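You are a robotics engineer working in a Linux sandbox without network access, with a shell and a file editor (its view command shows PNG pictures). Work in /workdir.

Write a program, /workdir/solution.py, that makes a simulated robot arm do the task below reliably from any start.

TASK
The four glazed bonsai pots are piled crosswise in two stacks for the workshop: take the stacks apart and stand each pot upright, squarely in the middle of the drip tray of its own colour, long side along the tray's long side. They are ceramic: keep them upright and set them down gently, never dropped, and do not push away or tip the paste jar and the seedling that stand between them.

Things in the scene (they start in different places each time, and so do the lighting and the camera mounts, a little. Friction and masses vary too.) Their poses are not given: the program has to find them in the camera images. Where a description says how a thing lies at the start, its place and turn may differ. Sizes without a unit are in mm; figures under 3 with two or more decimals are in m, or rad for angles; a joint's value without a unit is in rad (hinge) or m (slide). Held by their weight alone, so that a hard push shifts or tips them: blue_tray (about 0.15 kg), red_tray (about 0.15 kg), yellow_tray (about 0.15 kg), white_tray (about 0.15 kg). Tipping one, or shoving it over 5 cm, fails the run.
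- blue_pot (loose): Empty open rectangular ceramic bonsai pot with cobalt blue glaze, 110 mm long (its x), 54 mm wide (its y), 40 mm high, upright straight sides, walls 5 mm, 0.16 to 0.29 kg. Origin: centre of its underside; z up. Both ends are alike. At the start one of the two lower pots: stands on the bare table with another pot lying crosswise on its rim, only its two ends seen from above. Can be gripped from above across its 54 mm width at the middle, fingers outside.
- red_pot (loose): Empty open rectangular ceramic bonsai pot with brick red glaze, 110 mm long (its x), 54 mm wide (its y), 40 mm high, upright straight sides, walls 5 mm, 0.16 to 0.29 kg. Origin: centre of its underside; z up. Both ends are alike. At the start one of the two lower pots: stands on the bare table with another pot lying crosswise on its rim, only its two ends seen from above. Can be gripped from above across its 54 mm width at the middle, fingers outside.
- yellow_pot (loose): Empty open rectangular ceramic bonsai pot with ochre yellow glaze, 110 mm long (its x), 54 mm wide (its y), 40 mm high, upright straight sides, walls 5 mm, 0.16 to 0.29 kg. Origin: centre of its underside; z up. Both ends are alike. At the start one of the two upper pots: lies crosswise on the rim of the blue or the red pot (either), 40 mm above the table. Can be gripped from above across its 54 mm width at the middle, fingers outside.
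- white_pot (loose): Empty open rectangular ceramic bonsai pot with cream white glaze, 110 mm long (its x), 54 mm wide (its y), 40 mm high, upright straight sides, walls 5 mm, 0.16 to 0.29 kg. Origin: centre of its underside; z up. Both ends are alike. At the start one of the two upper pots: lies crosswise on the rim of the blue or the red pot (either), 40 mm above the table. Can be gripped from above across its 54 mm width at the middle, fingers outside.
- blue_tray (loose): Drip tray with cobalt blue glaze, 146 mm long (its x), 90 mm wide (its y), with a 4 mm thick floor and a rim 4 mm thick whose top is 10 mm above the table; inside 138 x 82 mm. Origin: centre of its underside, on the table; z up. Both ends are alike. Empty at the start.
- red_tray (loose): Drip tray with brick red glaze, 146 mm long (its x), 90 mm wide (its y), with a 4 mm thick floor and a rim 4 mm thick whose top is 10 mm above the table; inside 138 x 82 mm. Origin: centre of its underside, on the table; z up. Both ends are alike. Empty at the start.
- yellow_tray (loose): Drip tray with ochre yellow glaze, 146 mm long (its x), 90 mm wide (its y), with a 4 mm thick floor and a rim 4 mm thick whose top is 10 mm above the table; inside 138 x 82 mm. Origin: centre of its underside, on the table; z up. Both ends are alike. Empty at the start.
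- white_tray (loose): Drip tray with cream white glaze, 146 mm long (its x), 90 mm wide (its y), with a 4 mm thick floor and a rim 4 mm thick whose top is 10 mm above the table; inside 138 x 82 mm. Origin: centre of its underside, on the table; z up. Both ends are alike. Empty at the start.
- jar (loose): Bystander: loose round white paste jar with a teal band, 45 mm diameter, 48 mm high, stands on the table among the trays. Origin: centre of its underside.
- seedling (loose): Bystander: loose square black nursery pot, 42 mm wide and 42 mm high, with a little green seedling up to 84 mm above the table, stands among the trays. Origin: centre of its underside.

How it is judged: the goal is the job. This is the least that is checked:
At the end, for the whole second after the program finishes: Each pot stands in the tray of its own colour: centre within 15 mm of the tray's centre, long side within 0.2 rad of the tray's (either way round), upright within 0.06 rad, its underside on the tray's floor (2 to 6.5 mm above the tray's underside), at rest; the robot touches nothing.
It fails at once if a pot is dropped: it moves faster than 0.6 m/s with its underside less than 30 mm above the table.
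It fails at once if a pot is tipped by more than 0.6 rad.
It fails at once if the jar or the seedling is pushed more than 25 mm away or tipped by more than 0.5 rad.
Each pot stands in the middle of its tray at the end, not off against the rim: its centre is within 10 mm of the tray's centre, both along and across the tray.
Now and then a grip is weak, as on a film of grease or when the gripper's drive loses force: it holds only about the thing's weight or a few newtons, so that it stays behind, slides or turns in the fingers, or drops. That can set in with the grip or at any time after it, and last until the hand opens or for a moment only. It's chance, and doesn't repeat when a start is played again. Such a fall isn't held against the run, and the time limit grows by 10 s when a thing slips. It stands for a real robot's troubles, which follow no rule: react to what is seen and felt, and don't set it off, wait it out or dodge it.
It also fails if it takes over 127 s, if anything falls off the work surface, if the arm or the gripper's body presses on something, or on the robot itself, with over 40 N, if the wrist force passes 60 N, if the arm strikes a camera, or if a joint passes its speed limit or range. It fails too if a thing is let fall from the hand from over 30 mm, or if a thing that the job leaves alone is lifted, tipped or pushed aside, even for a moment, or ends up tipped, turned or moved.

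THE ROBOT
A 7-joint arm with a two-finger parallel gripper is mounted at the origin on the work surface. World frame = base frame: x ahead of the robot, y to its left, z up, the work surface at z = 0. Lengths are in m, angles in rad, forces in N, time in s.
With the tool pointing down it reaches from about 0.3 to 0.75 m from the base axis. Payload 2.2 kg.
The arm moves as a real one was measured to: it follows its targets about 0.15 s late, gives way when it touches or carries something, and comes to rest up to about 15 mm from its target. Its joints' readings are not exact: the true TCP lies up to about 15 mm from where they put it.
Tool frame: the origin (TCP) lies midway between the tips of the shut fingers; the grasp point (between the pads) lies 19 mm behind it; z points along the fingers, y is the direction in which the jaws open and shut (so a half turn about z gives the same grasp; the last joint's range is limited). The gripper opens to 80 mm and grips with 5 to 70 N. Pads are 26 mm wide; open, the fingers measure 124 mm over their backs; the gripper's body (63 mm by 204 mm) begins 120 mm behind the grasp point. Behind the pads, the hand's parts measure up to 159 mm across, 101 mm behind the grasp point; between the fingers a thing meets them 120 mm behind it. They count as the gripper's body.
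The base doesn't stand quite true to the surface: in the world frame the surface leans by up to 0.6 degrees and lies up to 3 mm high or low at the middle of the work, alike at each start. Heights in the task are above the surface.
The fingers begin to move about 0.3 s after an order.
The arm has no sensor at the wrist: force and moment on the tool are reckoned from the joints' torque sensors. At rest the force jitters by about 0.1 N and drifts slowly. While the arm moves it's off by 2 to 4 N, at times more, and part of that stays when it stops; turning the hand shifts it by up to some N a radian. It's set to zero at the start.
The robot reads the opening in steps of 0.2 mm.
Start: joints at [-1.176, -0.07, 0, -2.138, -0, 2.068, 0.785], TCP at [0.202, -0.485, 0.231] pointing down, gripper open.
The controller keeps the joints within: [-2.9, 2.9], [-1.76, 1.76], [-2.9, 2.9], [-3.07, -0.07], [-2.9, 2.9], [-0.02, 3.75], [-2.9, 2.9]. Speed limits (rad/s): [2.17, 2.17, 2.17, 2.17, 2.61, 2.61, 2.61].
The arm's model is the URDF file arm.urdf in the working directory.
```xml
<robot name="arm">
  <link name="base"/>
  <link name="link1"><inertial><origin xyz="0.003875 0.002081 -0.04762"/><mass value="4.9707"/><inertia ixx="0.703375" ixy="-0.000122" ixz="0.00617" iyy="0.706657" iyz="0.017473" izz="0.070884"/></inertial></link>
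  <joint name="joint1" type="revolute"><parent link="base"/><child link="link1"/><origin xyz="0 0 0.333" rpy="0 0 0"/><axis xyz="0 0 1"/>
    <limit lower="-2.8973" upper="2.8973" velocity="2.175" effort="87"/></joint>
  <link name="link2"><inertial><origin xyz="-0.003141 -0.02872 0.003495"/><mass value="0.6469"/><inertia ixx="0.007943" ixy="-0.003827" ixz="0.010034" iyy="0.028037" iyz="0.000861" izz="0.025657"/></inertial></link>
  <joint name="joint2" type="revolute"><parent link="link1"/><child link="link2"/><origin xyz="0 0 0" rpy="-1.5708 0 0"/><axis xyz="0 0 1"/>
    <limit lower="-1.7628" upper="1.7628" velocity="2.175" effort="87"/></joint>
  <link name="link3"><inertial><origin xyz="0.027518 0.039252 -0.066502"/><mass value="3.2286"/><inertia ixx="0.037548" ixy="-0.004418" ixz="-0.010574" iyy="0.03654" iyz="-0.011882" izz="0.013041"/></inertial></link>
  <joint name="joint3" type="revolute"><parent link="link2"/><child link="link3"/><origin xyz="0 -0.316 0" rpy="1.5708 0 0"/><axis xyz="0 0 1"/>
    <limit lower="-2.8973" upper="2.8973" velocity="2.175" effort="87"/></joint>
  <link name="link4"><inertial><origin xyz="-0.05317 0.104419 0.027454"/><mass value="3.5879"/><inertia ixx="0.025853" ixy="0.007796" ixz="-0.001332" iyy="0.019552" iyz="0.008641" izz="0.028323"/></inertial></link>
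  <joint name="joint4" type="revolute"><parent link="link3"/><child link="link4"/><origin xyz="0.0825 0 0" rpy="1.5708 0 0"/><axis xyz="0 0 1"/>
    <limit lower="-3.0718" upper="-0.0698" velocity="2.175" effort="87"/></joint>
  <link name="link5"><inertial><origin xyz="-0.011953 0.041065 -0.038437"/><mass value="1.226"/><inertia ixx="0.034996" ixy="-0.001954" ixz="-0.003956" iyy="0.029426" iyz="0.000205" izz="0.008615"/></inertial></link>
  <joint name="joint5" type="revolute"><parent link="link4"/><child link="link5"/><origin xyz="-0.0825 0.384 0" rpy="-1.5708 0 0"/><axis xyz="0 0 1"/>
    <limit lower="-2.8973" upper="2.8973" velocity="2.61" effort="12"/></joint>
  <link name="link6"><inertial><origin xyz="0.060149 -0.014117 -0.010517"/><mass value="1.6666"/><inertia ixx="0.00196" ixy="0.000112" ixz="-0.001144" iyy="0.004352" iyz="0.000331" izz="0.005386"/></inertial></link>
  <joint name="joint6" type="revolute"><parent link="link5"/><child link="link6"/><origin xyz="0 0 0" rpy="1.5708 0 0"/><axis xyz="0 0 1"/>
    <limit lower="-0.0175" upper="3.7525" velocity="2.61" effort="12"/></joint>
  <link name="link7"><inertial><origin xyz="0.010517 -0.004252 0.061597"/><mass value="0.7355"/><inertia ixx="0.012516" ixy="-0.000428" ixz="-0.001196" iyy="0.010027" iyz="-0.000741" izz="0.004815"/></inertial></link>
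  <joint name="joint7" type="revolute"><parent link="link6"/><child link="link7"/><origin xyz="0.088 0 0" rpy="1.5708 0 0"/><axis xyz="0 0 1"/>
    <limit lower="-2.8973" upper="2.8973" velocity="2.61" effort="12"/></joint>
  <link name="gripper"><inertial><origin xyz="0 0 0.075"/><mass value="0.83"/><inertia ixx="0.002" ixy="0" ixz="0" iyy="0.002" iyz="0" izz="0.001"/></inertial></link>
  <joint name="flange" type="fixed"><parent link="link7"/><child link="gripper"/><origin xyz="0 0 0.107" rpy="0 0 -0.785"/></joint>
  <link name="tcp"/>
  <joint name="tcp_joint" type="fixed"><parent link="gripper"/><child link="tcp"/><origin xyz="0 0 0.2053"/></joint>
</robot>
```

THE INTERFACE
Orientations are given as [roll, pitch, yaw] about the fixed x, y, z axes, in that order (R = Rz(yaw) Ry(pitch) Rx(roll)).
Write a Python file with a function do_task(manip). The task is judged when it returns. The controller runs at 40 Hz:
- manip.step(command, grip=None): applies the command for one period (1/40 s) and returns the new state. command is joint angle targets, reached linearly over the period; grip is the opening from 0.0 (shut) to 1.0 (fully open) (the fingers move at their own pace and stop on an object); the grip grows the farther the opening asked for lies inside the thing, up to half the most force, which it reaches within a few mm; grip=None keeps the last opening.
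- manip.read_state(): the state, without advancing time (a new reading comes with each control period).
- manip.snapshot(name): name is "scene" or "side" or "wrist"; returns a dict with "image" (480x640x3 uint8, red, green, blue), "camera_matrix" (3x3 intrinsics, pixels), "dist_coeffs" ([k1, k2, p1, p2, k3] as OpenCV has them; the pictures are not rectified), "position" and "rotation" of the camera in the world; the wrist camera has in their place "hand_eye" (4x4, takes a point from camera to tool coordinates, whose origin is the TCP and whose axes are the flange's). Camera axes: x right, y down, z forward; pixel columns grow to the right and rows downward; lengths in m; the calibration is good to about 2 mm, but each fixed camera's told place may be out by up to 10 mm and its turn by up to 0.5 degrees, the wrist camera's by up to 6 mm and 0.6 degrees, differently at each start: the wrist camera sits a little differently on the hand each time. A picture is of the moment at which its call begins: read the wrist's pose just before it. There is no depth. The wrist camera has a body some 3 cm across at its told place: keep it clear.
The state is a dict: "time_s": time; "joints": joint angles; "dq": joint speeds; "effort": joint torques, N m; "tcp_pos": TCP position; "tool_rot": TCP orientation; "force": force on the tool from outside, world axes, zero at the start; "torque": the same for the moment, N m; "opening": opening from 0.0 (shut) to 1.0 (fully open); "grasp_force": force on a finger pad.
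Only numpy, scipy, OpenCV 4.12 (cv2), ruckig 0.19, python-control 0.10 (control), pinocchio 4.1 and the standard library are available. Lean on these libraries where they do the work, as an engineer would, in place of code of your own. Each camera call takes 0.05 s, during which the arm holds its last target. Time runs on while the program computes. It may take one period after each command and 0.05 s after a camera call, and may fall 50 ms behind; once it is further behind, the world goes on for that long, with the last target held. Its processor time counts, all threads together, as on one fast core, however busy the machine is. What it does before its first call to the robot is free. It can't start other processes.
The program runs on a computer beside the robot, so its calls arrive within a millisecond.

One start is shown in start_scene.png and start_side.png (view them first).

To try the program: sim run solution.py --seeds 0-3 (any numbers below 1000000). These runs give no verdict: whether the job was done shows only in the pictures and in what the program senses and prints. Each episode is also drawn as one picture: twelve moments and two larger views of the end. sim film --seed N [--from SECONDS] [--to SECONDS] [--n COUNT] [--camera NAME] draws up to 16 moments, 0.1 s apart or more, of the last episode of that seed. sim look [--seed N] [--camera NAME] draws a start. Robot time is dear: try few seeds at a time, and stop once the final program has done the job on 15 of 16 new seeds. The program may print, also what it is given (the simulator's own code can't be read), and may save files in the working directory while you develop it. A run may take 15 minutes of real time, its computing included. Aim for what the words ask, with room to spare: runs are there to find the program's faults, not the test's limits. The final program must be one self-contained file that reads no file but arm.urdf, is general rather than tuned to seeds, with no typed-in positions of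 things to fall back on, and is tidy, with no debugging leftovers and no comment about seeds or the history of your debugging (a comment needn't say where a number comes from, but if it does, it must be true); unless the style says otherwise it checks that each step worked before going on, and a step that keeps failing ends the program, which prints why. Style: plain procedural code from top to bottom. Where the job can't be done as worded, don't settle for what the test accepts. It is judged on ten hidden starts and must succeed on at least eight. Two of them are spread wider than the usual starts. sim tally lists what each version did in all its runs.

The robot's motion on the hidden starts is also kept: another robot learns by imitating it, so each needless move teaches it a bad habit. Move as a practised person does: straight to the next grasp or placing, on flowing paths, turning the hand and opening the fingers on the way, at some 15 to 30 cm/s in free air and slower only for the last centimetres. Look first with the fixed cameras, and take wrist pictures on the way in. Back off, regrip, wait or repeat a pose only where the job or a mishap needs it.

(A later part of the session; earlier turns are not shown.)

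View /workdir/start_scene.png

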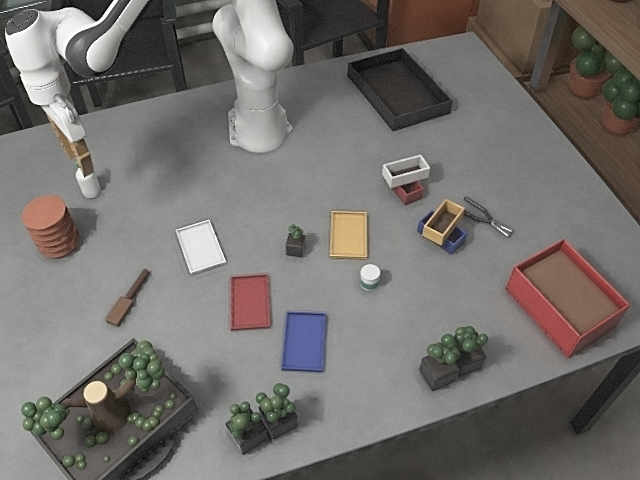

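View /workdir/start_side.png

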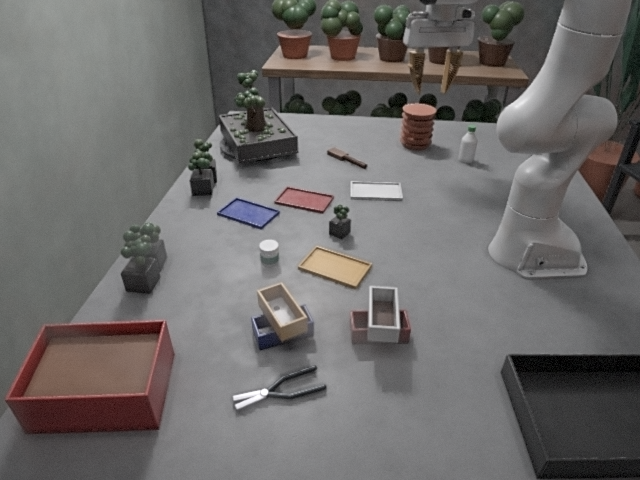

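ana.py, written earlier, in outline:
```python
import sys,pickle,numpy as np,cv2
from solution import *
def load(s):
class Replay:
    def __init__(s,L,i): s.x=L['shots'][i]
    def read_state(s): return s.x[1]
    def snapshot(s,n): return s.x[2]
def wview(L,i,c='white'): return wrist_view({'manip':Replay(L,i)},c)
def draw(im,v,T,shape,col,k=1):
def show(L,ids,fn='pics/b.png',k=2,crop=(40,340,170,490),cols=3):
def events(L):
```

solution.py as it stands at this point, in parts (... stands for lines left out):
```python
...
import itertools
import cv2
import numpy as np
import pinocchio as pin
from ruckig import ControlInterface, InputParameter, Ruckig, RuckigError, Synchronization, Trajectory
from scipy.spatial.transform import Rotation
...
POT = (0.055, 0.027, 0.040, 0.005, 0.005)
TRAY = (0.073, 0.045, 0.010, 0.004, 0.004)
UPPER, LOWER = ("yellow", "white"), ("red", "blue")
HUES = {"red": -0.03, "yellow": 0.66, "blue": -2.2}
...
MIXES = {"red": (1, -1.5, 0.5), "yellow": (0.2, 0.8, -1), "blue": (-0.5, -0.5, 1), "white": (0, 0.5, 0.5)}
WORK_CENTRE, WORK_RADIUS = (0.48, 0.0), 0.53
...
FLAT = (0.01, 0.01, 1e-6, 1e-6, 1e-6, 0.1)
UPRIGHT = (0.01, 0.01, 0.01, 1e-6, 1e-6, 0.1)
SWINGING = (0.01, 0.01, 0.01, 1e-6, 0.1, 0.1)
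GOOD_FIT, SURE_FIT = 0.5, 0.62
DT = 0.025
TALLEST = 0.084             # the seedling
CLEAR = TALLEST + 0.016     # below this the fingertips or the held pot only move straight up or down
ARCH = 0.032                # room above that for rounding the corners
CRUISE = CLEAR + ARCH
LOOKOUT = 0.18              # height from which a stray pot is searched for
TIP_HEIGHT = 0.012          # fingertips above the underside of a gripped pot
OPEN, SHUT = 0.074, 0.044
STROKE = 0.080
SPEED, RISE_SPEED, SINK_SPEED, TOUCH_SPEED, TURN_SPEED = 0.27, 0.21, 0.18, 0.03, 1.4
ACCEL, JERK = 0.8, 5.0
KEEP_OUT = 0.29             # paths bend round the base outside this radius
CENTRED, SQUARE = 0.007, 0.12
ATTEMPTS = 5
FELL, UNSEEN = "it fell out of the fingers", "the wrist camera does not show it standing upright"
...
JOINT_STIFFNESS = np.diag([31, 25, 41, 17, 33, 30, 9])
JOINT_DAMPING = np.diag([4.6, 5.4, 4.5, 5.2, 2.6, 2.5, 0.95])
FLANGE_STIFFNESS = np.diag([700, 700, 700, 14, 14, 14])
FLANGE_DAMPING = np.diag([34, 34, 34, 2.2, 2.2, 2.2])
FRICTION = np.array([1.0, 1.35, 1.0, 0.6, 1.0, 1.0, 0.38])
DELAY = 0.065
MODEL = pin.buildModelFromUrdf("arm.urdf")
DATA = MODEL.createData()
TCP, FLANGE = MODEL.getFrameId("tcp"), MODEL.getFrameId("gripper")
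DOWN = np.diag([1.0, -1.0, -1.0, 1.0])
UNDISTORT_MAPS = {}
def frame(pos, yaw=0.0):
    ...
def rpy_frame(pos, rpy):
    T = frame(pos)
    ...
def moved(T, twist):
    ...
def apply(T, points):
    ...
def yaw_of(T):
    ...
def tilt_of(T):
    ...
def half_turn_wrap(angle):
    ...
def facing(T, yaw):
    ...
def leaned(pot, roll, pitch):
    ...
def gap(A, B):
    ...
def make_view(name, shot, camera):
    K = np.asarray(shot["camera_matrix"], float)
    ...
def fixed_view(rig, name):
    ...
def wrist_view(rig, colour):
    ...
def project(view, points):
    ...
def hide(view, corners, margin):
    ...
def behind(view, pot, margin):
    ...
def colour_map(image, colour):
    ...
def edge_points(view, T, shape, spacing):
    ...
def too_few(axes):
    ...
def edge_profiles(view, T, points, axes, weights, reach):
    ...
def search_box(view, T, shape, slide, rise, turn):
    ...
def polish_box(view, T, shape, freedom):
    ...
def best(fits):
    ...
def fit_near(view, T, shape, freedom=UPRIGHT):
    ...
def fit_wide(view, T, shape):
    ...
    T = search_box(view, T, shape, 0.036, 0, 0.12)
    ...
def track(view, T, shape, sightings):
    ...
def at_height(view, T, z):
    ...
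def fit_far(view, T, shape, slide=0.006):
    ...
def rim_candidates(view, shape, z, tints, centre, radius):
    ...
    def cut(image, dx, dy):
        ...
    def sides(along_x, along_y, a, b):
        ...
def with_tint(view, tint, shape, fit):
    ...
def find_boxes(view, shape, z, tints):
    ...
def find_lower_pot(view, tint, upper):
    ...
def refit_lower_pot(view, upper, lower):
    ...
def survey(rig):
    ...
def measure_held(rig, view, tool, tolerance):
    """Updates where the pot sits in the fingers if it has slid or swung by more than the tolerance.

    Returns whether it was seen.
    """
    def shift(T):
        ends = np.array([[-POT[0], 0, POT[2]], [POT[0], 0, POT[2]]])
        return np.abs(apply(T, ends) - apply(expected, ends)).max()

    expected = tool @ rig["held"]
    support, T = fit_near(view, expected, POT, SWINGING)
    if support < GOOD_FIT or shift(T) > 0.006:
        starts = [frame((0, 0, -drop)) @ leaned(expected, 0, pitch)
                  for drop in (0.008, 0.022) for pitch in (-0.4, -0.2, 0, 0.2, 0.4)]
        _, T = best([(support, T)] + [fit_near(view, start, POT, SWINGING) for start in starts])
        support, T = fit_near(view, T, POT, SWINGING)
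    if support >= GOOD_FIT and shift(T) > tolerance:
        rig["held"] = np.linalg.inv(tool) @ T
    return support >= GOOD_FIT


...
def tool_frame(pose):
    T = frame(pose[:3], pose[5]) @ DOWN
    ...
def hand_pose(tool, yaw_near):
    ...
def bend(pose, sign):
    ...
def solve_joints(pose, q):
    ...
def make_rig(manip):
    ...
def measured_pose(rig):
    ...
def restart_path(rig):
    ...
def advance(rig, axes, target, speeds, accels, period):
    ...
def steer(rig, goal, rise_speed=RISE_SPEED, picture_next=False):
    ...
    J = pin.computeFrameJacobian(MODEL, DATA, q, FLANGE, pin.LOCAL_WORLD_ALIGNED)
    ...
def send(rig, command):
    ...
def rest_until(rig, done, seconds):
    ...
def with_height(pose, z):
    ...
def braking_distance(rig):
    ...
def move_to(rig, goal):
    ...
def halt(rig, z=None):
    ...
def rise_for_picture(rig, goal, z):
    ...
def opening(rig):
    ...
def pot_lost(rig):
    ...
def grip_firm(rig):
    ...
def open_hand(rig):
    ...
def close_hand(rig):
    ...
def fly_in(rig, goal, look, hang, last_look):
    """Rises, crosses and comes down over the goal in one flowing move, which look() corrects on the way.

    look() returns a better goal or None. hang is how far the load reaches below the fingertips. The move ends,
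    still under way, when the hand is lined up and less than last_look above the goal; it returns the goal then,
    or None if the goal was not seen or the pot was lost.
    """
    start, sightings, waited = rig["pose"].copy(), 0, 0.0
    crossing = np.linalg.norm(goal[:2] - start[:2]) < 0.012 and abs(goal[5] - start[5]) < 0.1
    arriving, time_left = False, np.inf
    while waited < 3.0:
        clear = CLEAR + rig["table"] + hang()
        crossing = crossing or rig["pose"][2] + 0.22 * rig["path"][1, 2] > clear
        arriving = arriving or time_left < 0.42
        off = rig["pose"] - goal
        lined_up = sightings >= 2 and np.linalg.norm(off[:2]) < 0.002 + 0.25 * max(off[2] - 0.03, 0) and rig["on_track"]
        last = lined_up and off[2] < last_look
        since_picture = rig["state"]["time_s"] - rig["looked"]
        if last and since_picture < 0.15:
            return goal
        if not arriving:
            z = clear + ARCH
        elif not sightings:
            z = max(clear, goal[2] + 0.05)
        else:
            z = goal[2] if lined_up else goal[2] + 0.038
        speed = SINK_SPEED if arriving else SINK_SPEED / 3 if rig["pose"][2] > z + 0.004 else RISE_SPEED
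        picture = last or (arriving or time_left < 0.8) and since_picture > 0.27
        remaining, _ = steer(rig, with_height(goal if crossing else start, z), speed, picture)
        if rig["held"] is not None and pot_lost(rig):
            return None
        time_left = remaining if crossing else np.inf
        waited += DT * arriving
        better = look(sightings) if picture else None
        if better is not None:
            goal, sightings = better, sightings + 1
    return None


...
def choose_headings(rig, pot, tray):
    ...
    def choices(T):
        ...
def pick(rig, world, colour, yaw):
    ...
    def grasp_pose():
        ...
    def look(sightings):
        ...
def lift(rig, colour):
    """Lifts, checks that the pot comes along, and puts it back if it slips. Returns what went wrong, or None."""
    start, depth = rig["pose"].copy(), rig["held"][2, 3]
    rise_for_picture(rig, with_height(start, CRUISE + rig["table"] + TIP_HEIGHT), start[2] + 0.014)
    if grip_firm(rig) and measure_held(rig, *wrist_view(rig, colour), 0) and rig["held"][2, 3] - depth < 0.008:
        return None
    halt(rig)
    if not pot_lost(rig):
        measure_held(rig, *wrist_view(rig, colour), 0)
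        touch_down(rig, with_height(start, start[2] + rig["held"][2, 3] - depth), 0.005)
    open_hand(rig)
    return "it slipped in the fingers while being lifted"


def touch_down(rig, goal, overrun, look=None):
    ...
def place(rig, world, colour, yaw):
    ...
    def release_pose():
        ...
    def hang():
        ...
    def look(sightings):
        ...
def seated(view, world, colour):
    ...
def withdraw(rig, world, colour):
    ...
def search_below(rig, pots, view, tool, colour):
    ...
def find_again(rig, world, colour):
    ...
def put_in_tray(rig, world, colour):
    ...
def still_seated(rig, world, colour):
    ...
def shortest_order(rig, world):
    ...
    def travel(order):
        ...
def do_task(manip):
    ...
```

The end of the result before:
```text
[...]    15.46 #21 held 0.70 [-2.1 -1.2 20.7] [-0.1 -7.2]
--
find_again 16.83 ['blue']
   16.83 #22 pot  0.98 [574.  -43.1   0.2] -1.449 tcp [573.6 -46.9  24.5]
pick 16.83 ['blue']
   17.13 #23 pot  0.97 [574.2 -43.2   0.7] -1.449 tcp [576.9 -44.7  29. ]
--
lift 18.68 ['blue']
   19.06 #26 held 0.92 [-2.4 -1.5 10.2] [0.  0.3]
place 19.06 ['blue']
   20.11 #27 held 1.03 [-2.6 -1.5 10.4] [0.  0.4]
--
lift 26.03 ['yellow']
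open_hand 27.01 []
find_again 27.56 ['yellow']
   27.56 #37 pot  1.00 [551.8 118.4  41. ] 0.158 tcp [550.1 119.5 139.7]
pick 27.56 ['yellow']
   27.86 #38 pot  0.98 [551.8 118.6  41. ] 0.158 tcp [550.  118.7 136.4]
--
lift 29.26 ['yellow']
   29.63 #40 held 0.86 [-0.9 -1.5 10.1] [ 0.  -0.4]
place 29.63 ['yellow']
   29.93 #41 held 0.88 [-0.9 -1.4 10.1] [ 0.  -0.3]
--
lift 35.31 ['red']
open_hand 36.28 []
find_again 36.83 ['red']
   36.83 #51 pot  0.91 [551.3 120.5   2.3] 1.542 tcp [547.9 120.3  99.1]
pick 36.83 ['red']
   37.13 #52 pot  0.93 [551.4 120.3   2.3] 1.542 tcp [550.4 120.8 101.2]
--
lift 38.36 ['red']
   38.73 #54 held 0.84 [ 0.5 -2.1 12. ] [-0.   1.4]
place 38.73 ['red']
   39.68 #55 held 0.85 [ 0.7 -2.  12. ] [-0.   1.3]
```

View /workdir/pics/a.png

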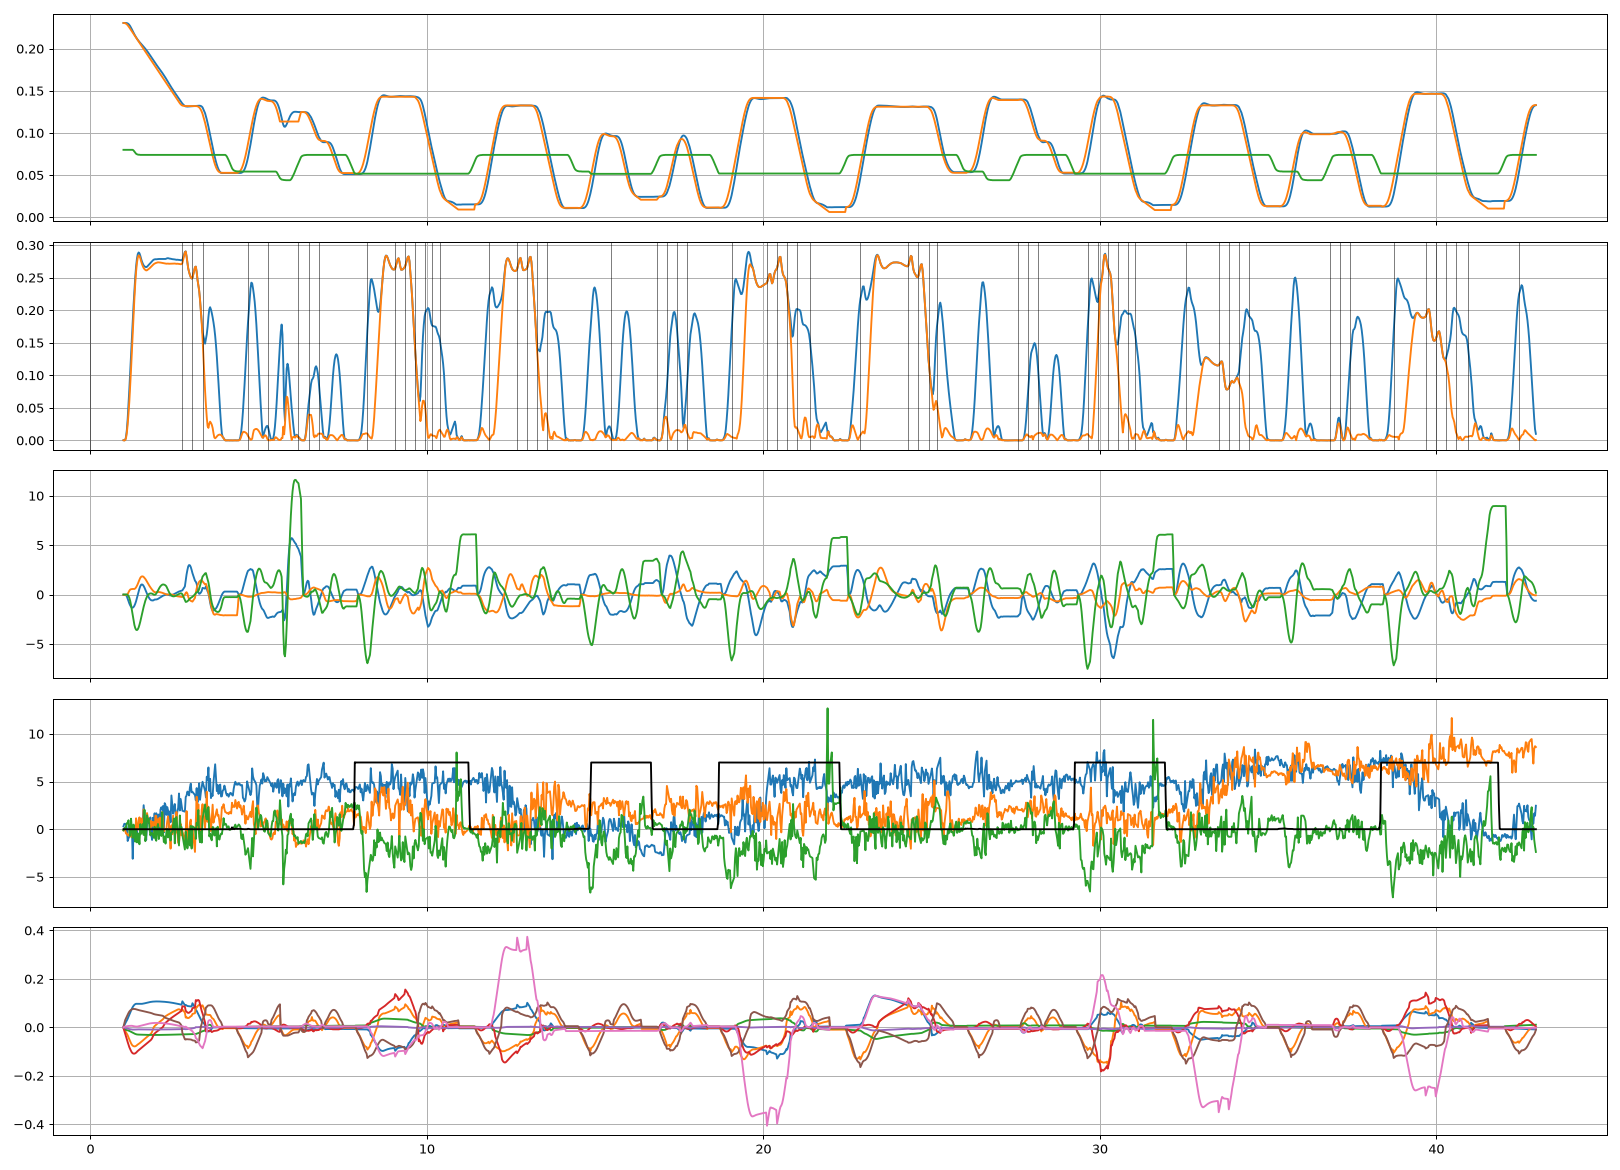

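```bash
cd /workdir; python - <<'E'
s=open('solution.py').read()
def R(a,b,n=1):
    global s
    assert s.count(a)==n,(s.count(a),a)
    s=s.replace(a,b)
R('''    crossing = np.linalg.norm(goal[:2] - start[:2]) < 0.012 and abs(goal[5] - start[5]) < 0.1
    arriving, time_left = False, np.inf
''','''    crossing = arriving = np.linalg.norm(goal[:2] - start[:2]) < 0.012 and abs(goal[5] - start[5]) < 0.1
    time_left, rig["looked"] = np.inf, -1.0
''')
R('''    if grip_firm(rig) and measure_held(rig, *wrist_view(rig, colour), 0) and rig["held"][2, 3] - depth < 0.008:
''','''    measure_held(rig, *wrist_view(rig, colour), 0)
    if grip_firm(rig) and rig["held"][2, 3] - depth < 0.008:
''')
R('''        touch_down(rig, with_height(start, start[2] + rig["held"][2, 3] - depth), 0.005)
''','''        if not touch_down(rig, with_height(start, start[2] + rig["held"][2, 3] - depth), 0.005):
            halt(rig)
''')
R('''by more than the tolerance.

    Returns whether it was seen.
    """''','''by more than the tolerance."""''')
R('''"""Updates where the pot sits in the fingers if it has slid or swung''','''"""Updates where the pot sits in the fingers if it is seen to have slid or swung''')
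R('''    return support >= GOOD_FIT
''','')
open('solution.py','w').write(s)
E
cat > by.py <<'E'
from ana import *
def check(s):
    L=load(s); out=[]
    for name,a in (('scene',L['shots'][0][2]),):
        cam=rpy_frame(a['position'],a['rotation']); A=make_view(name,a,cam); B=make_view(name,L['end'][name],cam)
        r,g,b=cv2.split(cv2.GaussianBlur(A['image'],(0,0),1)); m=((g-r>12)&(g>b-2)).astype(np.uint8)
        n,_,st,c=cv2.connectedComponentsWithStats(cv2.dilate(m,np.ones((3,3))))
        pts=[]
        for i in range(1,n):
            X=np.linalg.solve(A['P']@np.array([[1,0,0],[0,1,0],[0,0,.04],[0,0,1.]]),[*c[i],1]); X=X[:2]/X[2]
            if st[i,4]>25 and .3<X[0]<.74 and abs(X[1])<.4: pts.append(('J' if (g-b)[int(c[i][1]),int(c[i][0])]<18 and (b-r)[int(c[i][1]),int(c[i][0])]>8 else 'S',c[i],X,11))
        pots,trays,_=L['survey']
        for k,(u,v),X,h in pts:
            u,v=int(u),int(v)+(-4 if k=='J' else 6); ga,gb=A['image'].mean(2),B['image'].mean(2)
            R=cv2.matchTemplate(gb[v-h-6:v+h+7,u-h-6:u+h+7],ga[v-h:v+h+1,u-h:u+h+1],cv2.TM_CCOEFF_NORMED)
            R=cv2.resize(R,None,fx=9,fy=9,interpolation=cv2.INTER_CUBIC); _,q,_,at=cv2.minMaxLoc(R)
            out.append(f"{k} moved {np.hypot(at[0]-58,at[1]-58)/9*2.3:.1f}mm q{q:.2f} near {min(np.linalg.norm(X-T[:2,3]) for T in pots.values())*1e3:.0f}")
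    print(s,' | '.join(out))
for s in sys.argv[1:]: check(s)
E
python by.py 3 4 5 6 7 8 11 20; cat solution.py | sed -n '1,75p;/^def survey/,$p'
```

```text
3 J moved 0.0mm q1.00 near 185 | S moved 0.0mm q0.99 near 121
4 
5 S moved 0.3mm q0.99 near 107
6 
7 J moved 0.3mm q1.00 near 241 | S moved 0.0mm q0.99 near 181
8 S moved 0.3mm q0.99 near 117
11 S moved 0.6mm q0.88 near 248
20 S moved 0.3mm q0.83 near 102
"""Takes the two stacks of bonsai pots apart and stands each pot in the tray of its colour.

The scene camera gives the layout. On the way in, the wrist camera measures the pot, or the held pot
and its tray, by fitting their edges, and the moving hand is steered to the result. Pots are set down by touch.
"""
import itertools

import cv2
import numpy as np
import pinocchio as pin
from ruckig import ControlInterface, InputParameter, Ruckig, RuckigError, Synchronization, Trajectory
from scipy.spatial.transform import Rotation

cv2.setNumThreads(1)

# Open boxes: half length, half width, height, wall thickness, floor thickness.
POT = (0.055, 0.027, 0.040, 0.005, 0.005)
TRAY = (0.073, 0.045, 0.010, 0.004, 0.004)
UPPER, LOWER = ("yellow", "white"), ("red", "blue")
HUES = {"red": -0.03, "yellow": 0.66, "blue": -2.2}
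# Mixes of red, green and blue in which each glaze is bright, and the table, the pots' floors and other glazes are not.
MIXES = {"red": (1, -1.5, 0.5), "yellow": (0.2, 0.8, -1), "blue": (-0.5, -0.5, 1), "white": (0, 0.5, 0.5)}
WORK_CENTRE, WORK_RADIUS = (0.48, 0.0), 0.53

# How far a fit may move along x, y, z and turn about them.
FLAT = (0.01, 0.01, 1e-6, 1e-6, 1e-6, 0.1)
UPRIGHT = (0.01, 0.01, 0.01, 1e-6, 1e-6, 0.1)
SWINGING = (0.01, 0.01, 0.01, 1e-6, 0.1, 0.1)
GOOD_FIT, SURE_FIT = 0.5, 0.62

DT = 0.025
TALLEST = 0.084             # the seedling
CLEAR = TALLEST + 0.016     # below this the fingertips or the held pot only move straight up or down
ARCH = 0.032                # room above that for rounding the corners
CRUISE = CLEAR + ARCH
LOOKOUT = 0.18              # height from which a stray pot is searched for
TIP_HEIGHT = 0.012          # fingertips above the underside of a gripped pot
OPEN, SHUT = 0.074, 0.044
STROKE = 0.080
SPEED, RISE_SPEED, SINK_SPEED, TOUCH_SPEED, TURN_SPEED = 0.27, 0.21, 0.18, 0.03, 1.4
ACCEL, JERK = 0.8, 5.0
KEEP_OUT = 0.29             # paths bend round the base outside this radius
CENTRED, SQUARE = 0.007, 0.12
ATTEMPTS = 5
FELL, UNSEEN = "it fell out of the fingers", "the wrist camera does not show it standing upright"

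# The arm follows its targets after a delay, like springs and dampers in the joints and at the flange, with dry
# friction. The figures were fitted to logged motion.
JOINT_STIFFNESS = np.diag([31, 25, 41, 17, 33, 30, 9])
JOINT_DAMPING = np.diag([4.6, 5.4, 4.5, 5.2, 2.6, 2.5, 0.95])
FLANGE_STIFFNESS = np.diag([700, 700, 700, 14, 14, 14])
FLANGE_DAMPING = np.diag([34, 34, 34, 2.2, 2.2, 2.2])
FRICTION = np.array([1.0, 1.35, 1.0, 0.6, 1.0, 1.0, 0.38])
DELAY = 0.065

MODEL = pin.buildModelFromUrdf("arm.urdf")
DATA = MODEL.createData()
TCP, FLANGE = MODEL.getFrameId("tcp"), MODEL.getFrameId("gripper")
DOWN = np.diag([1.0, -1.0, -1.0, 1.0])
UNDISTORT_MAPS = {}


# ---------------------------------------------------------------- geometry

def frame(pos, yaw=0.0):
    c, s = np.cos(yaw), np.sin(yaw)
    return np.array([[c, -s, 0, pos[0]], [s, c, 0, pos[1]], [0, 0, 1, pos[2]], [0, 0, 0, 1.0]])


def rpy_frame(pos, rpy):
    T = frame(pos)
    T[:3, :3] = Rotation.from_euler("xyz", rpy).as_matrix()
    return T


def survey(rig):
    """Finds pots and trays with the scene camera. Returns the world as it stands at the start."""
    view = fixed_view(rig, "scene")
    tints = {colour: colour_map(view["image"], colour) for colour in UPPER + LOWER}
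    trays = find_boxes(view, TRAY, 0.0, tints)
    pots = find_boxes(view, POT, POT[2], {colour: tints[colour] for colour in UPPER})
    under = {(low, top): find_lower_pot(view, tints[low], pots[top][1]) for low in LOWER for top in UPPER}
    pairs = max((list(zip(LOWER, tops)) for tops in itertools.permutations(UPPER)),
                key=lambda pairs: sum(under[pair][0] for pair in pairs))
    pots.update({low: under[low, top] for low, top in pairs})
    for kind, found in (("pot", pots), ("tray", trays)):
        for colour, (score, _) in found.items():
            if score < 0.3:
                raise RuntimeError(f"the scene camera does not show the {colour} {kind}")
    return {"pots": {colour: T for colour, (_, T) in pots.items()},
            "trays": {colour: T for colour, (_, T) in trays.items()},
            "under": {top: low for low, top in pairs}, "untouched": set(pots)}


def measure_held(rig, view, tool, tolerance):
    """Updates where the pot sits in the fingers if it is seen to have slid or swung by more than the tolerance."""
    def shift(T):
        ends = np.array([[-POT[0], 0, POT[2]], [POT[0], 0, POT[2]]])
        return np.abs(apply(T, ends) - apply(expected, ends)).max()

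    expected = tool @ rig["held"]
    support, T = fit_near(view, expected, POT, SWINGING)
    if support < GOOD_FIT or shift(T) > 0.006:
        starts = [frame((0, 0, -drop)) @ leaned(expected, 0, pitch)
                  for drop in (0.008, 0.022) for pitch in (-0.4, -0.2, 0, 0.2, 0.4)]
        _, T = best([(support, T)] + [fit_near(view, start, POT, SWINGING) for start in starts])
        support, T = fit_near(view, T, POT, SWINGING)
    if support >= GOOD_FIT and shift(T) > tolerance:
        rig["held"] = np.linalg.inv(tool) @ T


# ---------------------------------------------------------------- driving the arm
# A hand pose is (x, y, z, tilt about x, tilt about y, yaw), the fingers pointing down when the tilts are zero.

def tool_frame(pose):
    T = frame(pose[:3], pose[5]) @ DOWN
    T[:3, :3] = pin.exp3(np.array([pose[3], pose[4], 0.0])) @ T[:3, :3]
    return T


def hand_pose(tool, yaw_near):
    yaw = yaw_near + (yaw_of(tool) - yaw_near + np.pi) % (2 * np.pi) - np.pi
    return np.array([*tool[:3, 3], tool[1, 2], -tool[0, 2], yaw])


def bend(pose, sign):
    """Pushes points near the base outward (sign 1) or undoes that (sign -1), so that straight paths go round it."""
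    r = np.hypot(pose[0], pose[1])
    scale = max(r ** 6 + sign * KEEP_OUT ** 6, 1e-6) ** (1 / 6) / r
    return np.array([pose[0] * scale, pose[1] * scale, *pose[2:]])


def solve_joints(pose, q):
    """Inverse kinematics from a nearby solution, with the third joint left where it is."""
    target, q, used = tool_frame(pose), q.copy(), [0, 1, 3, 4, 5, 6]
    for _ in range(3):
        pin.framesForwardKinematics(MODEL, DATA, q)
        now = DATA.oMf[TCP]
        error = np.r_[target[:3, 3] - now.translation, pin.log3(target[:3, :3] @ now.rotation.T)]
        J = pin.computeFrameJacobian(MODEL, DATA, q, TCP, pin.LOCAL_WORLD_ALIGNED)[:, used]
        q[used] += J.T @ np.linalg.solve(J @ J.T + 1e-4 * np.eye(6), error)
    return np.clip(q, MODEL.lowerPositionLimit + 0.08, MODEL.upperPositionLimit - 0.08)


def make_rig(manip):
    state = manip.read_state()
    rig = {
        "manip": manip,
        "pose": hand_pose(rpy_frame(state["tcp_pos"], state["tool_rot"]), state["tool_rot"][2]),
        "q": np.array(state["joints"]),
        "trim": np.zeros(7),    # integrated joint error
        "pace": 1.0,            # below 1 while a joint is near its speed limit
        "on_track": True,
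        "grip": OPEN,
        "held": None,           # the gripped pot's pose in the tool frame
        "loads": [0.0] * 12,    # the latest vertical forces
        "looked": -1.0,         # time of the latest wrist picture
        "table": 0.0,           # the surface's height as the joints' readings have it
    }
    restart_path(rig)
    return rig


def measured_pose(rig):
    return hand_pose(rpy_frame(rig["state"]["tcp_pos"], rig["state"]["tool_rot"]), rig["pose"][5])


def restart_path(rig):
    """Lets the planned path start again, at rest, from where the hand is."""
    rig["state"] = rig["manip"].read_state()
    rig["pose"] = measured_pose(rig)
    rig["path"] = np.array([bend(rig["pose"], -1), np.zeros(6), np.zeros(6)])
    rig["q"], rig["dq"] = solve_joints(rig["pose"], rig["q"]), np.zeros(7)
    rig["moves"], rig["trail"] = {}, [(rig["state"]["time_s"], rig["q"])]


def advance(rig, axes, target, speeds, accels, period):
    """Moves some of the path's coordinates on along a jerk-limited move to the target. Returns the time left.

    A speed of TOUCH_SPEED means creeping downward at that speed, whatever the target.
    """
    wish, trajectory, time = rig["moves"].get(axes, (None, None, 0.0))
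    if wish != (*target[axes,], speeds[-1]):
        wish, trajectory, time = (*target[axes,], speeds[-1]), Trajectory(len(axes)), 0.0
        move = InputParameter(len(axes))
        move.current_position, move.current_velocity, move.current_acceleration = rig["path"][:, axes].round(7).tolist()
        move.target_position = target[axes,].round(7).tolist()
        move.max_velocity, move.max_acceleration = speeds, accels
        if speeds == [TOUCH_SPEED]:
            move.control_interface, move.target_velocity = ControlInterface.Velocity, [-TOUCH_SPEED]
        move.max_jerk = [accel * JERK / ACCEL for accel in accels]
        move.synchronization = Synchronization.Phase
        try:
            Ruckig(len(axes)).calculate(move, trajectory)
        except RuckigError:
            move.synchronization = Synchronization.No
            Ruckig(len(axes)).calculate(move, trajectory)
    time += period
    rig["path"][:, axes] = trajectory.at_time(time)
    rig["moves"][axes] = wish, trajectory, time
    return max(trajectory.duration - time, 0.0)


def steer(rig, goal, rise_speed=RISE_SPEED, picture_next=False):
    """One control period toward the goal. Returns the time left for the level and for the vertical part of the move.

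    A picture freezes the target for two periods, so before one the target is set further ahead.
    """
    last_time = rig["state"]["time_s"]
    state = rig["manip"].read_state()
    period = DT + min(state["time_s"] - last_time, 0.1)
    target = bend(goal, -1)
    way = np.abs(target[:2] - rig["path"][0, :2]) + 0.005
    share = np.maximum(way / np.linalg.norm(way), 0.3)
    level_time = advance(rig, (0, 1, 3, 4, 5), target, [*SPEED * share, 0.5, 0.5, TURN_SPEED],
                         [ACCEL, ACCEL, 2.0, 2.0, 4.0], period * rig["pace"])
    vertical_time = advance(rig, (2,), target, [rise_speed], [ACCEL], period * rig["pace"])
    rig["pose"] = bend(rig["path"][0], 1)

    q = solve_joints(rig["pose"], rig["q"])
    dq = (q - rig["q"]) / period
    ddq = (dq - rig["dq"]) / period
    rig["q"], rig["dq"] = q, dq
    headroom = 0.7 / max(np.abs(dq / MODEL.velocityLimit).max(), 0.1)
    rig["pace"] = np.clip(rig["pace"] * np.sqrt(headroom), 0.3, min(rig["pace"] + 0.03, 1.0))
    rig["trail"] = rig["trail"][-7:] + [(state["time_s"] + DT, q)]
    times, joints = zip(*rig["trail"])
    error = np.array([np.interp(state["time_s"] - DELAY, times, joint) for joint in np.transpose(joints)]) - state["joints"]
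    rig["trim"] = np.clip(rig["trim"] + 2.0 * np.clip(error, -0.02, 0.02) * period, -0.05, 0.05)

    J = pin.computeFrameJacobian(MODEL, DATA, q, FLANGE, pin.LOCAL_WORLD_ALIGNED)
    rig["on_track"] = np.linalg.norm(pin.computeFrameJacobian(MODEL, DATA, q, TCP, pin.LOCAL)[:2] @ error) < 0.006
    torque = ((JOINT_DAMPING + J.T @ FLANGE_DAMPING @ J) @ dq + 0.8 * FRICTION * np.tanh(dq / 0.015)
              + pin.rnea(MODEL, DATA, q, dq, ddq) - pin.computeGeneralizedGravity(MODEL, DATA, q))
    lead = np.linalg.solve(JOINT_STIFFNESS + J.T @ FLANGE_STIFFNESS @ J, torque)
    if picture_next:
        lead += dq * 1.2 * DT
    send(rig, q + lead + rig["trim"])
    return level_time, vertical_time


def send(rig, command):
    command = np.clip(command, MODEL.lowerPositionLimit + 0.03, MODEL.upperPositionLimit - 0.03)
    rig["state"] = rig["manip"].step(command, rig["grip"] / STROKE)
    rig["loads"] = rig["loads"][1:] + [rig["state"]["force"][2]]


def rest_until(rig, done, seconds):
    """Holds the arm slackly where it is until done() or the time is up. Returns done()."""
    command = rig["state"]["joints"] + rig["trim"]
    for _ in range(round(seconds / DT)):
        if done():
            break
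        send(rig, command)
    restart_path(rig)
    return done()


def with_height(pose, z):
    return np.array([*pose[:2], z, *pose[3:]])


def braking_distance(rig):
    """How far the hand sinks while it slows to TOUCH_SPEED."""
    speed = max(-rig["path"][1, 2], TOUCH_SPEED)
    return (speed + TOUCH_SPEED) / 2 * ((speed - TOUCH_SPEED) / ACCEL + ACCEL / JERK)


def move_to(rig, goal):
    while max(steer(rig, goal)) > DT:
        pass


def halt(rig, z=None):
    """Brings the hand to rest a little ahead on its way, at height z if that is given."""
    goal = bend(rig["path"][0] + 0.25 * rig["path"][1], 1)
    move_to(rig, goal if z is None else with_height(goal, z))


def rise_for_picture(rig, goal, z):
    """Moves toward the goal until the hand passes height z, and leaves it under way."""
    while rig["pose"][2] - DELAY * rig["path"][1, 2] < z:
        steer(rig, goal)
    steer(rig, goal, picture_next=True)


def opening(rig):
    return rig["state"]["opening"] * STROKE


def pot_lost(rig):
    return opening(rig) < SHUT + 0.004


def grip_firm(rig):
    return rig["state"]["grasp_force"] > 20 and abs(opening(rig) - 2 * POT[1]) < 0.006


def open_hand(rig):
    rig["grip"], rig["held"] = OPEN, None
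    if not rest_until(rig, lambda: opening(rig) > OPEN - 0.010, 2.0):
        raise RuntimeError("the gripper does not open")


def close_hand(rig):
    """Shuts the fingers on the pot, once more if the grip feels weak. Returns whether it is firm."""
    for _ in range(2):
        rig["grip"] = SHUT
        if rest_until(rig, lambda: grip_firm(rig), 0.9):
            return True
        open_hand(rig)
    return False


def fly_in(rig, goal, look, hang, last_look):
    """Rises, crosses and comes down over the goal in one flowing move, which look() corrects on the way.

    look() returns a better goal or None. hang is how far the load reaches below the fingertips. The move ends,
    still under way, when the hand is lined up and less than last_look above the goal; it returns the goal then,
    or None if the goal was not seen or the pot was lost.
    """
    start, sightings, waited = rig["pose"].copy(), 0, 0.0
    crossing = arriving = np.linalg.norm(goal[:2] - start[:2]) < 0.012 and abs(goal[5] - start[5]) < 0.1
    time_left, rig["looked"] = np.inf, -1.0
    while waited < 3.0:
        clear = CLEAR + rig["table"] + hang()
        crossing = crossing or rig["pose"][2] + 0.22 * rig["path"][1, 2] > clear
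        arriving = arriving or time_left < 0.42
        off = rig["pose"] - goal
        lined_up = sightings >= 2 and np.linalg.norm(off[:2]) < 0.002 + 0.25 * max(off[2] - 0.03, 0) and rig["on_track"]
        last = lined_up and off[2] < last_look
        since_picture = rig["state"]["time_s"] - rig["looked"]
        if last and since_picture < 0.15:
            return goal
        if not arriving:
            z = clear + ARCH
        elif not sightings:
            z = max(clear, goal[2] + 0.05)
        else:
            z = goal[2] if lined_up else goal[2] + 0.038
        speed = SINK_SPEED if arriving else SINK_SPEED / 3 if rig["pose"][2] > z + 0.004 else RISE_SPEED
        picture = last or (arriving or time_left < 0.8) and since_picture > 0.27
        remaining, _ = steer(rig, with_height(goal if crossing else start, z), speed, picture)
        if rig["held"] is not None and pot_lost(rig):
            return None
        time_left = remaining if crossing else np.inf
        waited += DT * arriving
        better = look(sightings) if picture else None
        if better is not None:
            goal, sightings = better, sightings + 1
    return None


# ---------------------------------------------------------------- picking and placing
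# The world holds the poses of "pots" and "trays" by colour, the pot "under" each upper one that is still on its stack,
# and the "untouched" pots.

def choose_headings(rig, pot, tray):
    """The hand's yaw at the pot and at the tray that needs the least turning within the last joint's range."""
    def choices(T):
        middle = np.arctan2(T[1, 3], T[0, 3]) + np.pi / 4
        yaws = half_turn_wrap(yaw_of(T)) + np.pi * np.arange(-2, 3)
        return yaws[np.abs(yaws - middle) < 2.45]
    return min(itertools.product(choices(pot), choices(tray)),
               key=lambda yaws: abs(yaws[0] - rig["pose"][5]) + 1.2 * abs(yaws[1] - yaws[0]))


def pick(rig, world, colour, yaw):
    """Grips the pot across its middle and starts to lift it. Returns what went wrong, or None."""
    pots, views = world["pots"], []

    def grasp_pose():
        T = pots[colour]
        return np.array([*apply(T, np.array([0, 0, TIP_HEIGHT])), 0, 0, yaw + half_turn_wrap(yaw_of(T) - yaw)])

    def look(sightings):
        view, _ = wrist_view(rig, colour)
        T = track(view, pots[colour], POT, sightings)
        if T is None:
            return None
        pots[colour] = T
        views.append(view)
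        return grasp_pose()

    goal = fly_in(rig, grasp_pose(), look, lambda: 0.0, 0.055)
    if goal is None:
        return UNSEEN
    load, time_left = np.median(rig["loads"]), np.inf
    while time_left > DT:
        time_left = max(steer(rig, goal, SINK_SPEED))
        if rig["state"]["force"][2] - load > 12:
            restart_path(rig)
            rig["grip"] = OPEN
            move_to(rig, with_height(rig["pose"], goal[2] + 0.05))
            return "the fingers met something on the way down"
        if time_left < 0.25:
            rig["grip"] = SHUT

    lower = world["under"].pop(colour, None)
    if colour in world["untouched"]:
        world["untouched"].remove(colour)
        rig["table"] = pots[colour][2, 3] - (POT[2] if lower else 0)
    if lower:
        pots[lower] = refit_lower_pot(dict(views[-1], glaze=lower), pots[colour], pots[lower])
    if not close_hand(rig):
        return "the grip is not firm"
    held = np.linalg.inv(tool_frame(rig["pose"])) @ facing(pots[colour], yaw)
    rig["held"] = moved(frame((held[0, 3], 0, held[2, 3])) @ DOWN, (0, 0, 0, 0, np.arcsin(held[2, 0]), 0))
    return lift(rig, colour)


def lift(rig, colour):
    """Lifts, checks that the pot comes along, and puts it back if it slips. Returns what went wrong, or None."""
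    start, depth = rig["pose"].copy(), rig["held"][2, 3]
    rise_for_picture(rig, with_height(start, CRUISE + rig["table"] + TIP_HEIGHT), start[2] + 0.014)
    measure_held(rig, *wrist_view(rig, colour), 0)
    if grip_firm(rig) and rig["held"][2, 3] - depth < 0.008:
        return None
    halt(rig)
    if not pot_lost(rig):
        measure_held(rig, *wrist_view(rig, colour), 0)
        if not touch_down(rig, with_height(start, start[2] + rig["held"][2, 3] - depth), 0.005):
            halt(rig)
    open_hand(rig)
    return "it slipped in the fingers while being lifted"


def touch_down(rig, goal, overrun, look=None):
    """Lowers the pot, slowly for the last centimetre, until it rests on something. Returns whether that was felt.

    look(), if given, makes a last sideways correction from close by.
    """
    speed, felt, load = SINK_SPEED, 0, np.median(rig["loads"])
    while felt < 2:
        above, before = rig["pose"][2] - goal[2], rig["state"]["tcp_pos"][2]
        if above < 0.011 + braking_distance(rig):
            speed = TOUCH_SPEED
        picture = look is not None and above < 0.022
        steer(rig, with_height(goal, goal[2] - 0.05), speed, picture)
        if pot_lost(rig) or above < -overrun:
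            return False
        stalled = before - rig["state"]["tcp_pos"][2] < 0.4 * TOUCH_SPEED * DT
        felt = felt + 1 if stalled and rig["state"]["force"][2] - load > 3.5 else 0
        if picture:
            better, look = look(2), None
            if better is not None and np.linalg.norm(better[:2] - goal[:2]) < 0.01:
                goal = with_height(better, goal[2])
    return True


def place(rig, world, colour, yaw):
    """Carries the held pot to its tray, sets it down and lets go. Returns what went wrong, or None."""
    trays = world["trays"]

    def release_pose():
        held = rig["held"]
        if tilt_of(held) < 0.06:
            held = frame(held[:3, 3], yaw_of(held)) @ DOWN
        return hand_pose(facing(trays[colour], yaw) @ frame((0, 0, TRAY[4])) @ np.linalg.inv(held), yaw)

    def hang():
        return rig["held"][2, 3] + POT[0] * abs(rig["held"][2, 0])

    def look(sightings):
        view, tool = wrist_view(rig, colour)
        measure_held(rig, view, tool, 0.0035)
        view = behind(view, tool @ rig["held"], 4)
        T = track(view, at_height(view, trays[colour], rig["table"]), TRAY, sightings)
        if T is None:
            return None
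        trays[colour] = T
        return release_pose()

    goal = fly_in(rig, release_pose(), look, hang, 0.062)
    landed = goal is not None and touch_down(rig, goal, 0.025, look)
    under_hand = tool_frame(measured_pose(rig)) @ rig["held"]
    world["pots"][colour] = frame((*under_hand[:2, 3], trays[colour][2, 3] + TRAY[4]), yaw_of(under_hand))
    if pot_lost(rig):
        rig["grip"], rig["held"] = OPEN, None
        move_to(rig, np.array([*under_hand[:2, 3], LOOKOUT + rig["table"], 0, 0, rig["pose"][5]]))
        return FELL
    if not landed:
        halt(rig)
        raise RuntimeError(f"the held {colour} pot " + ("can't be lined up with its tray" if goal is None else "meets no tray"))
    open_hand(rig)
    return withdraw(rig, world, colour)


def seated(view, world, colour):
    """Whether the picture shows the pot standing squarely in the middle of its tray."""
    tray = world["trays"][colour]
    pot = frame((*world["pots"][colour][:2, 3], tray[2, 3] + TRAY[4]), yaw_of(world["pots"][colour]))
    if gap(pot, tray) > 0.03:
        return False
    pot_support, pot = fit_near(view, pot, POT, FLAT)
    tray_support, tray = fit_near(behind(view, pot, 4), tray, TRAY, FLAT)
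    offset = np.linalg.inv(tray) @ pot
    return (min(pot_support, tray_support) >= GOOD_FIT and np.abs(offset[:2, 3]).max() < CENTRED
            and abs(half_turn_wrap(yaw_of(offset))) < SQUARE)


def withdraw(rig, world, colour):
    """Starts upward and checks on the way how the pot stands. Returns what is wrong, or None."""
    start = rig["pose"].copy()
    for height in (0.03, 0.055, 0.08):
        rise_for_picture(rig, with_height(start, max(CRUISE + rig["table"], start[2] + 0.1)), start[2] + height)
        if seated(wrist_view(rig, colour)[0], world, colour):
            return None
    halt(rig, CRUISE + rig["table"])
    return "it does not stand in the middle of its tray"


def search_below(rig, pots, view, tool, colour):
    """Searches a wrist picture for a stray pot, on the surface or on another pot, level or leaning."""
    tints, fits = {colour: colour_map(view["image"], colour)}, []
    for base in [None] + [T for other, T in pots.items() if other != colour and gap(T, tool) < 0.2]:
        z = rig["table"] + 0.002 if base is None else base[2, 3] + POT[2]
        centre, radius = (tool, 0.2) if base is None else (base, 0.05)
        for T in rim_candidates(view, POT, z, tints, centre[:2, 3], radius)[colour][:3]:
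            fits.append(with_tint(view, tints[colour], POT, fit_wide(view, T, POT)))
    level = best(fits)
    leans = ((0.09, 0), (-0.09, 0), (0.18, 0), (-0.18, 0), (0, 0.1), (0, -0.1), (0, 0.35), (0, -0.35))
    leaning = best(with_tint(view, tints[colour], POT, fit_near(view, leaned(level[1], *lean), POT)) for lean in leans)
    return leaning if leaning[0] > level[0] + 0.06 else level


def find_again(rig, world, colour):
    """Locates a pot after a mishap, the hand being at rest. Returns whether it stands in its tray as it should.

    It is looked for where it was last, then all round from above, then with the fixed cameras.
    """
    pots = world["pots"]
    view, tool = wrist_view(rig, colour)
    score, T = fit_near(view, pots[colour], POT)
    if score < 0.7:
        if rig["pose"][2] < LOOKOUT + rig["table"] - 0.01:
            halt(rig, LOOKOUT + rig["table"])
            view, tool = wrist_view(rig, colour)
        score, T = search_below(rig, pots, view, tool, colour)
    if score < GOOD_FIT:
        views = [fixed_view(rig, name) for name in ("scene", "side")]
        score, T = best(find_boxes(v, POT, 0.0, {colour: colour_map(v["image"], colour)})[colour] for v in views)
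        score *= 0.7    # plain edges fit more readily than those of one glaze
    if score < GOOD_FIT:
        raise RuntimeError(f"no camera shows the {colour} pot standing upright")
    pots[colour] = T
    restart_path(rig)
    return tilt_of(T) < 0.05 and seated(view, world, colour)


def put_in_tray(rig, world, colour):
    """Moves one pot to its tray, trying again after a mishap. Returns the places where it fell on the way."""
    falls, troubles = [], []
    for _ in range(ATTEMPTS):
        pick_yaw, place_yaw = choose_headings(rig, world["pots"][colour], world["trays"][colour])
        trouble = pick(rig, world, colour, pick_yaw) or place(rig, world, colour, place_yaw)
        if trouble is None:
            return falls
        print(f"{colour} pot: {trouble}")
        troubles.append(trouble)
        if troubles.count(UNSEEN) == 2:
            break
        in_place = find_again(rig, world, colour)
        if trouble == FELL:
            falls.append(world["pots"][colour])
        if in_place:
            return falls
    raise RuntimeError(f"the {colour} pot is not in its tray after {len(troubles)} attempts: {troubles[-1]}")


def still_seated(rig, world, colour):
    """Goes over a placed pot that a falling one may have struck, and checks it."""
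    pot = world["pots"][colour]
    yaw, _ = choose_headings(rig, pot, pot)
    halt(rig, CRUISE + rig["table"])
    move_to(rig, np.array([*pot[:2, 3], CRUISE + rig["table"], 0, 0, yaw]))
    return find_again(rig, world, colour)


def shortest_order(rig, world):
    """The order with the least empty travel in which each upper pot comes before the one under it."""
    def travel(order):
        starts = [frame(rig["pose"][:3])] + [world["trays"][colour] for colour in order[:-1]]
        return sum(gap(start, world["pots"][colour]) for start, colour in zip(starts, order))
    return min((order for order in itertools.permutations(world["pots"])
                if all(order.index(top) < order.index(low) for top, low in world["under"].items())), key=travel)


def do_task(manip):
    rig = make_rig(manip)
    try:
        world = survey(rig)
        restart_path(rig)
        placed = []
        for colour in shortest_order(rig, world):
            falls = put_in_tray(rig, world, colour)
            for other in placed:
                struck = any(gap(fall, world["pots"][other]) < 0.12 for fall in falls)
                if struck and not still_seated(rig, world, other):
                    put_in_tray(rig, world, other)
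            placed.append(colour)
        halt(rig, CRUISE + rig["table"])
        print("all four pots stand in their trays")
    except RuntimeError as reason:
        print(f"stopped: {reason}")
```

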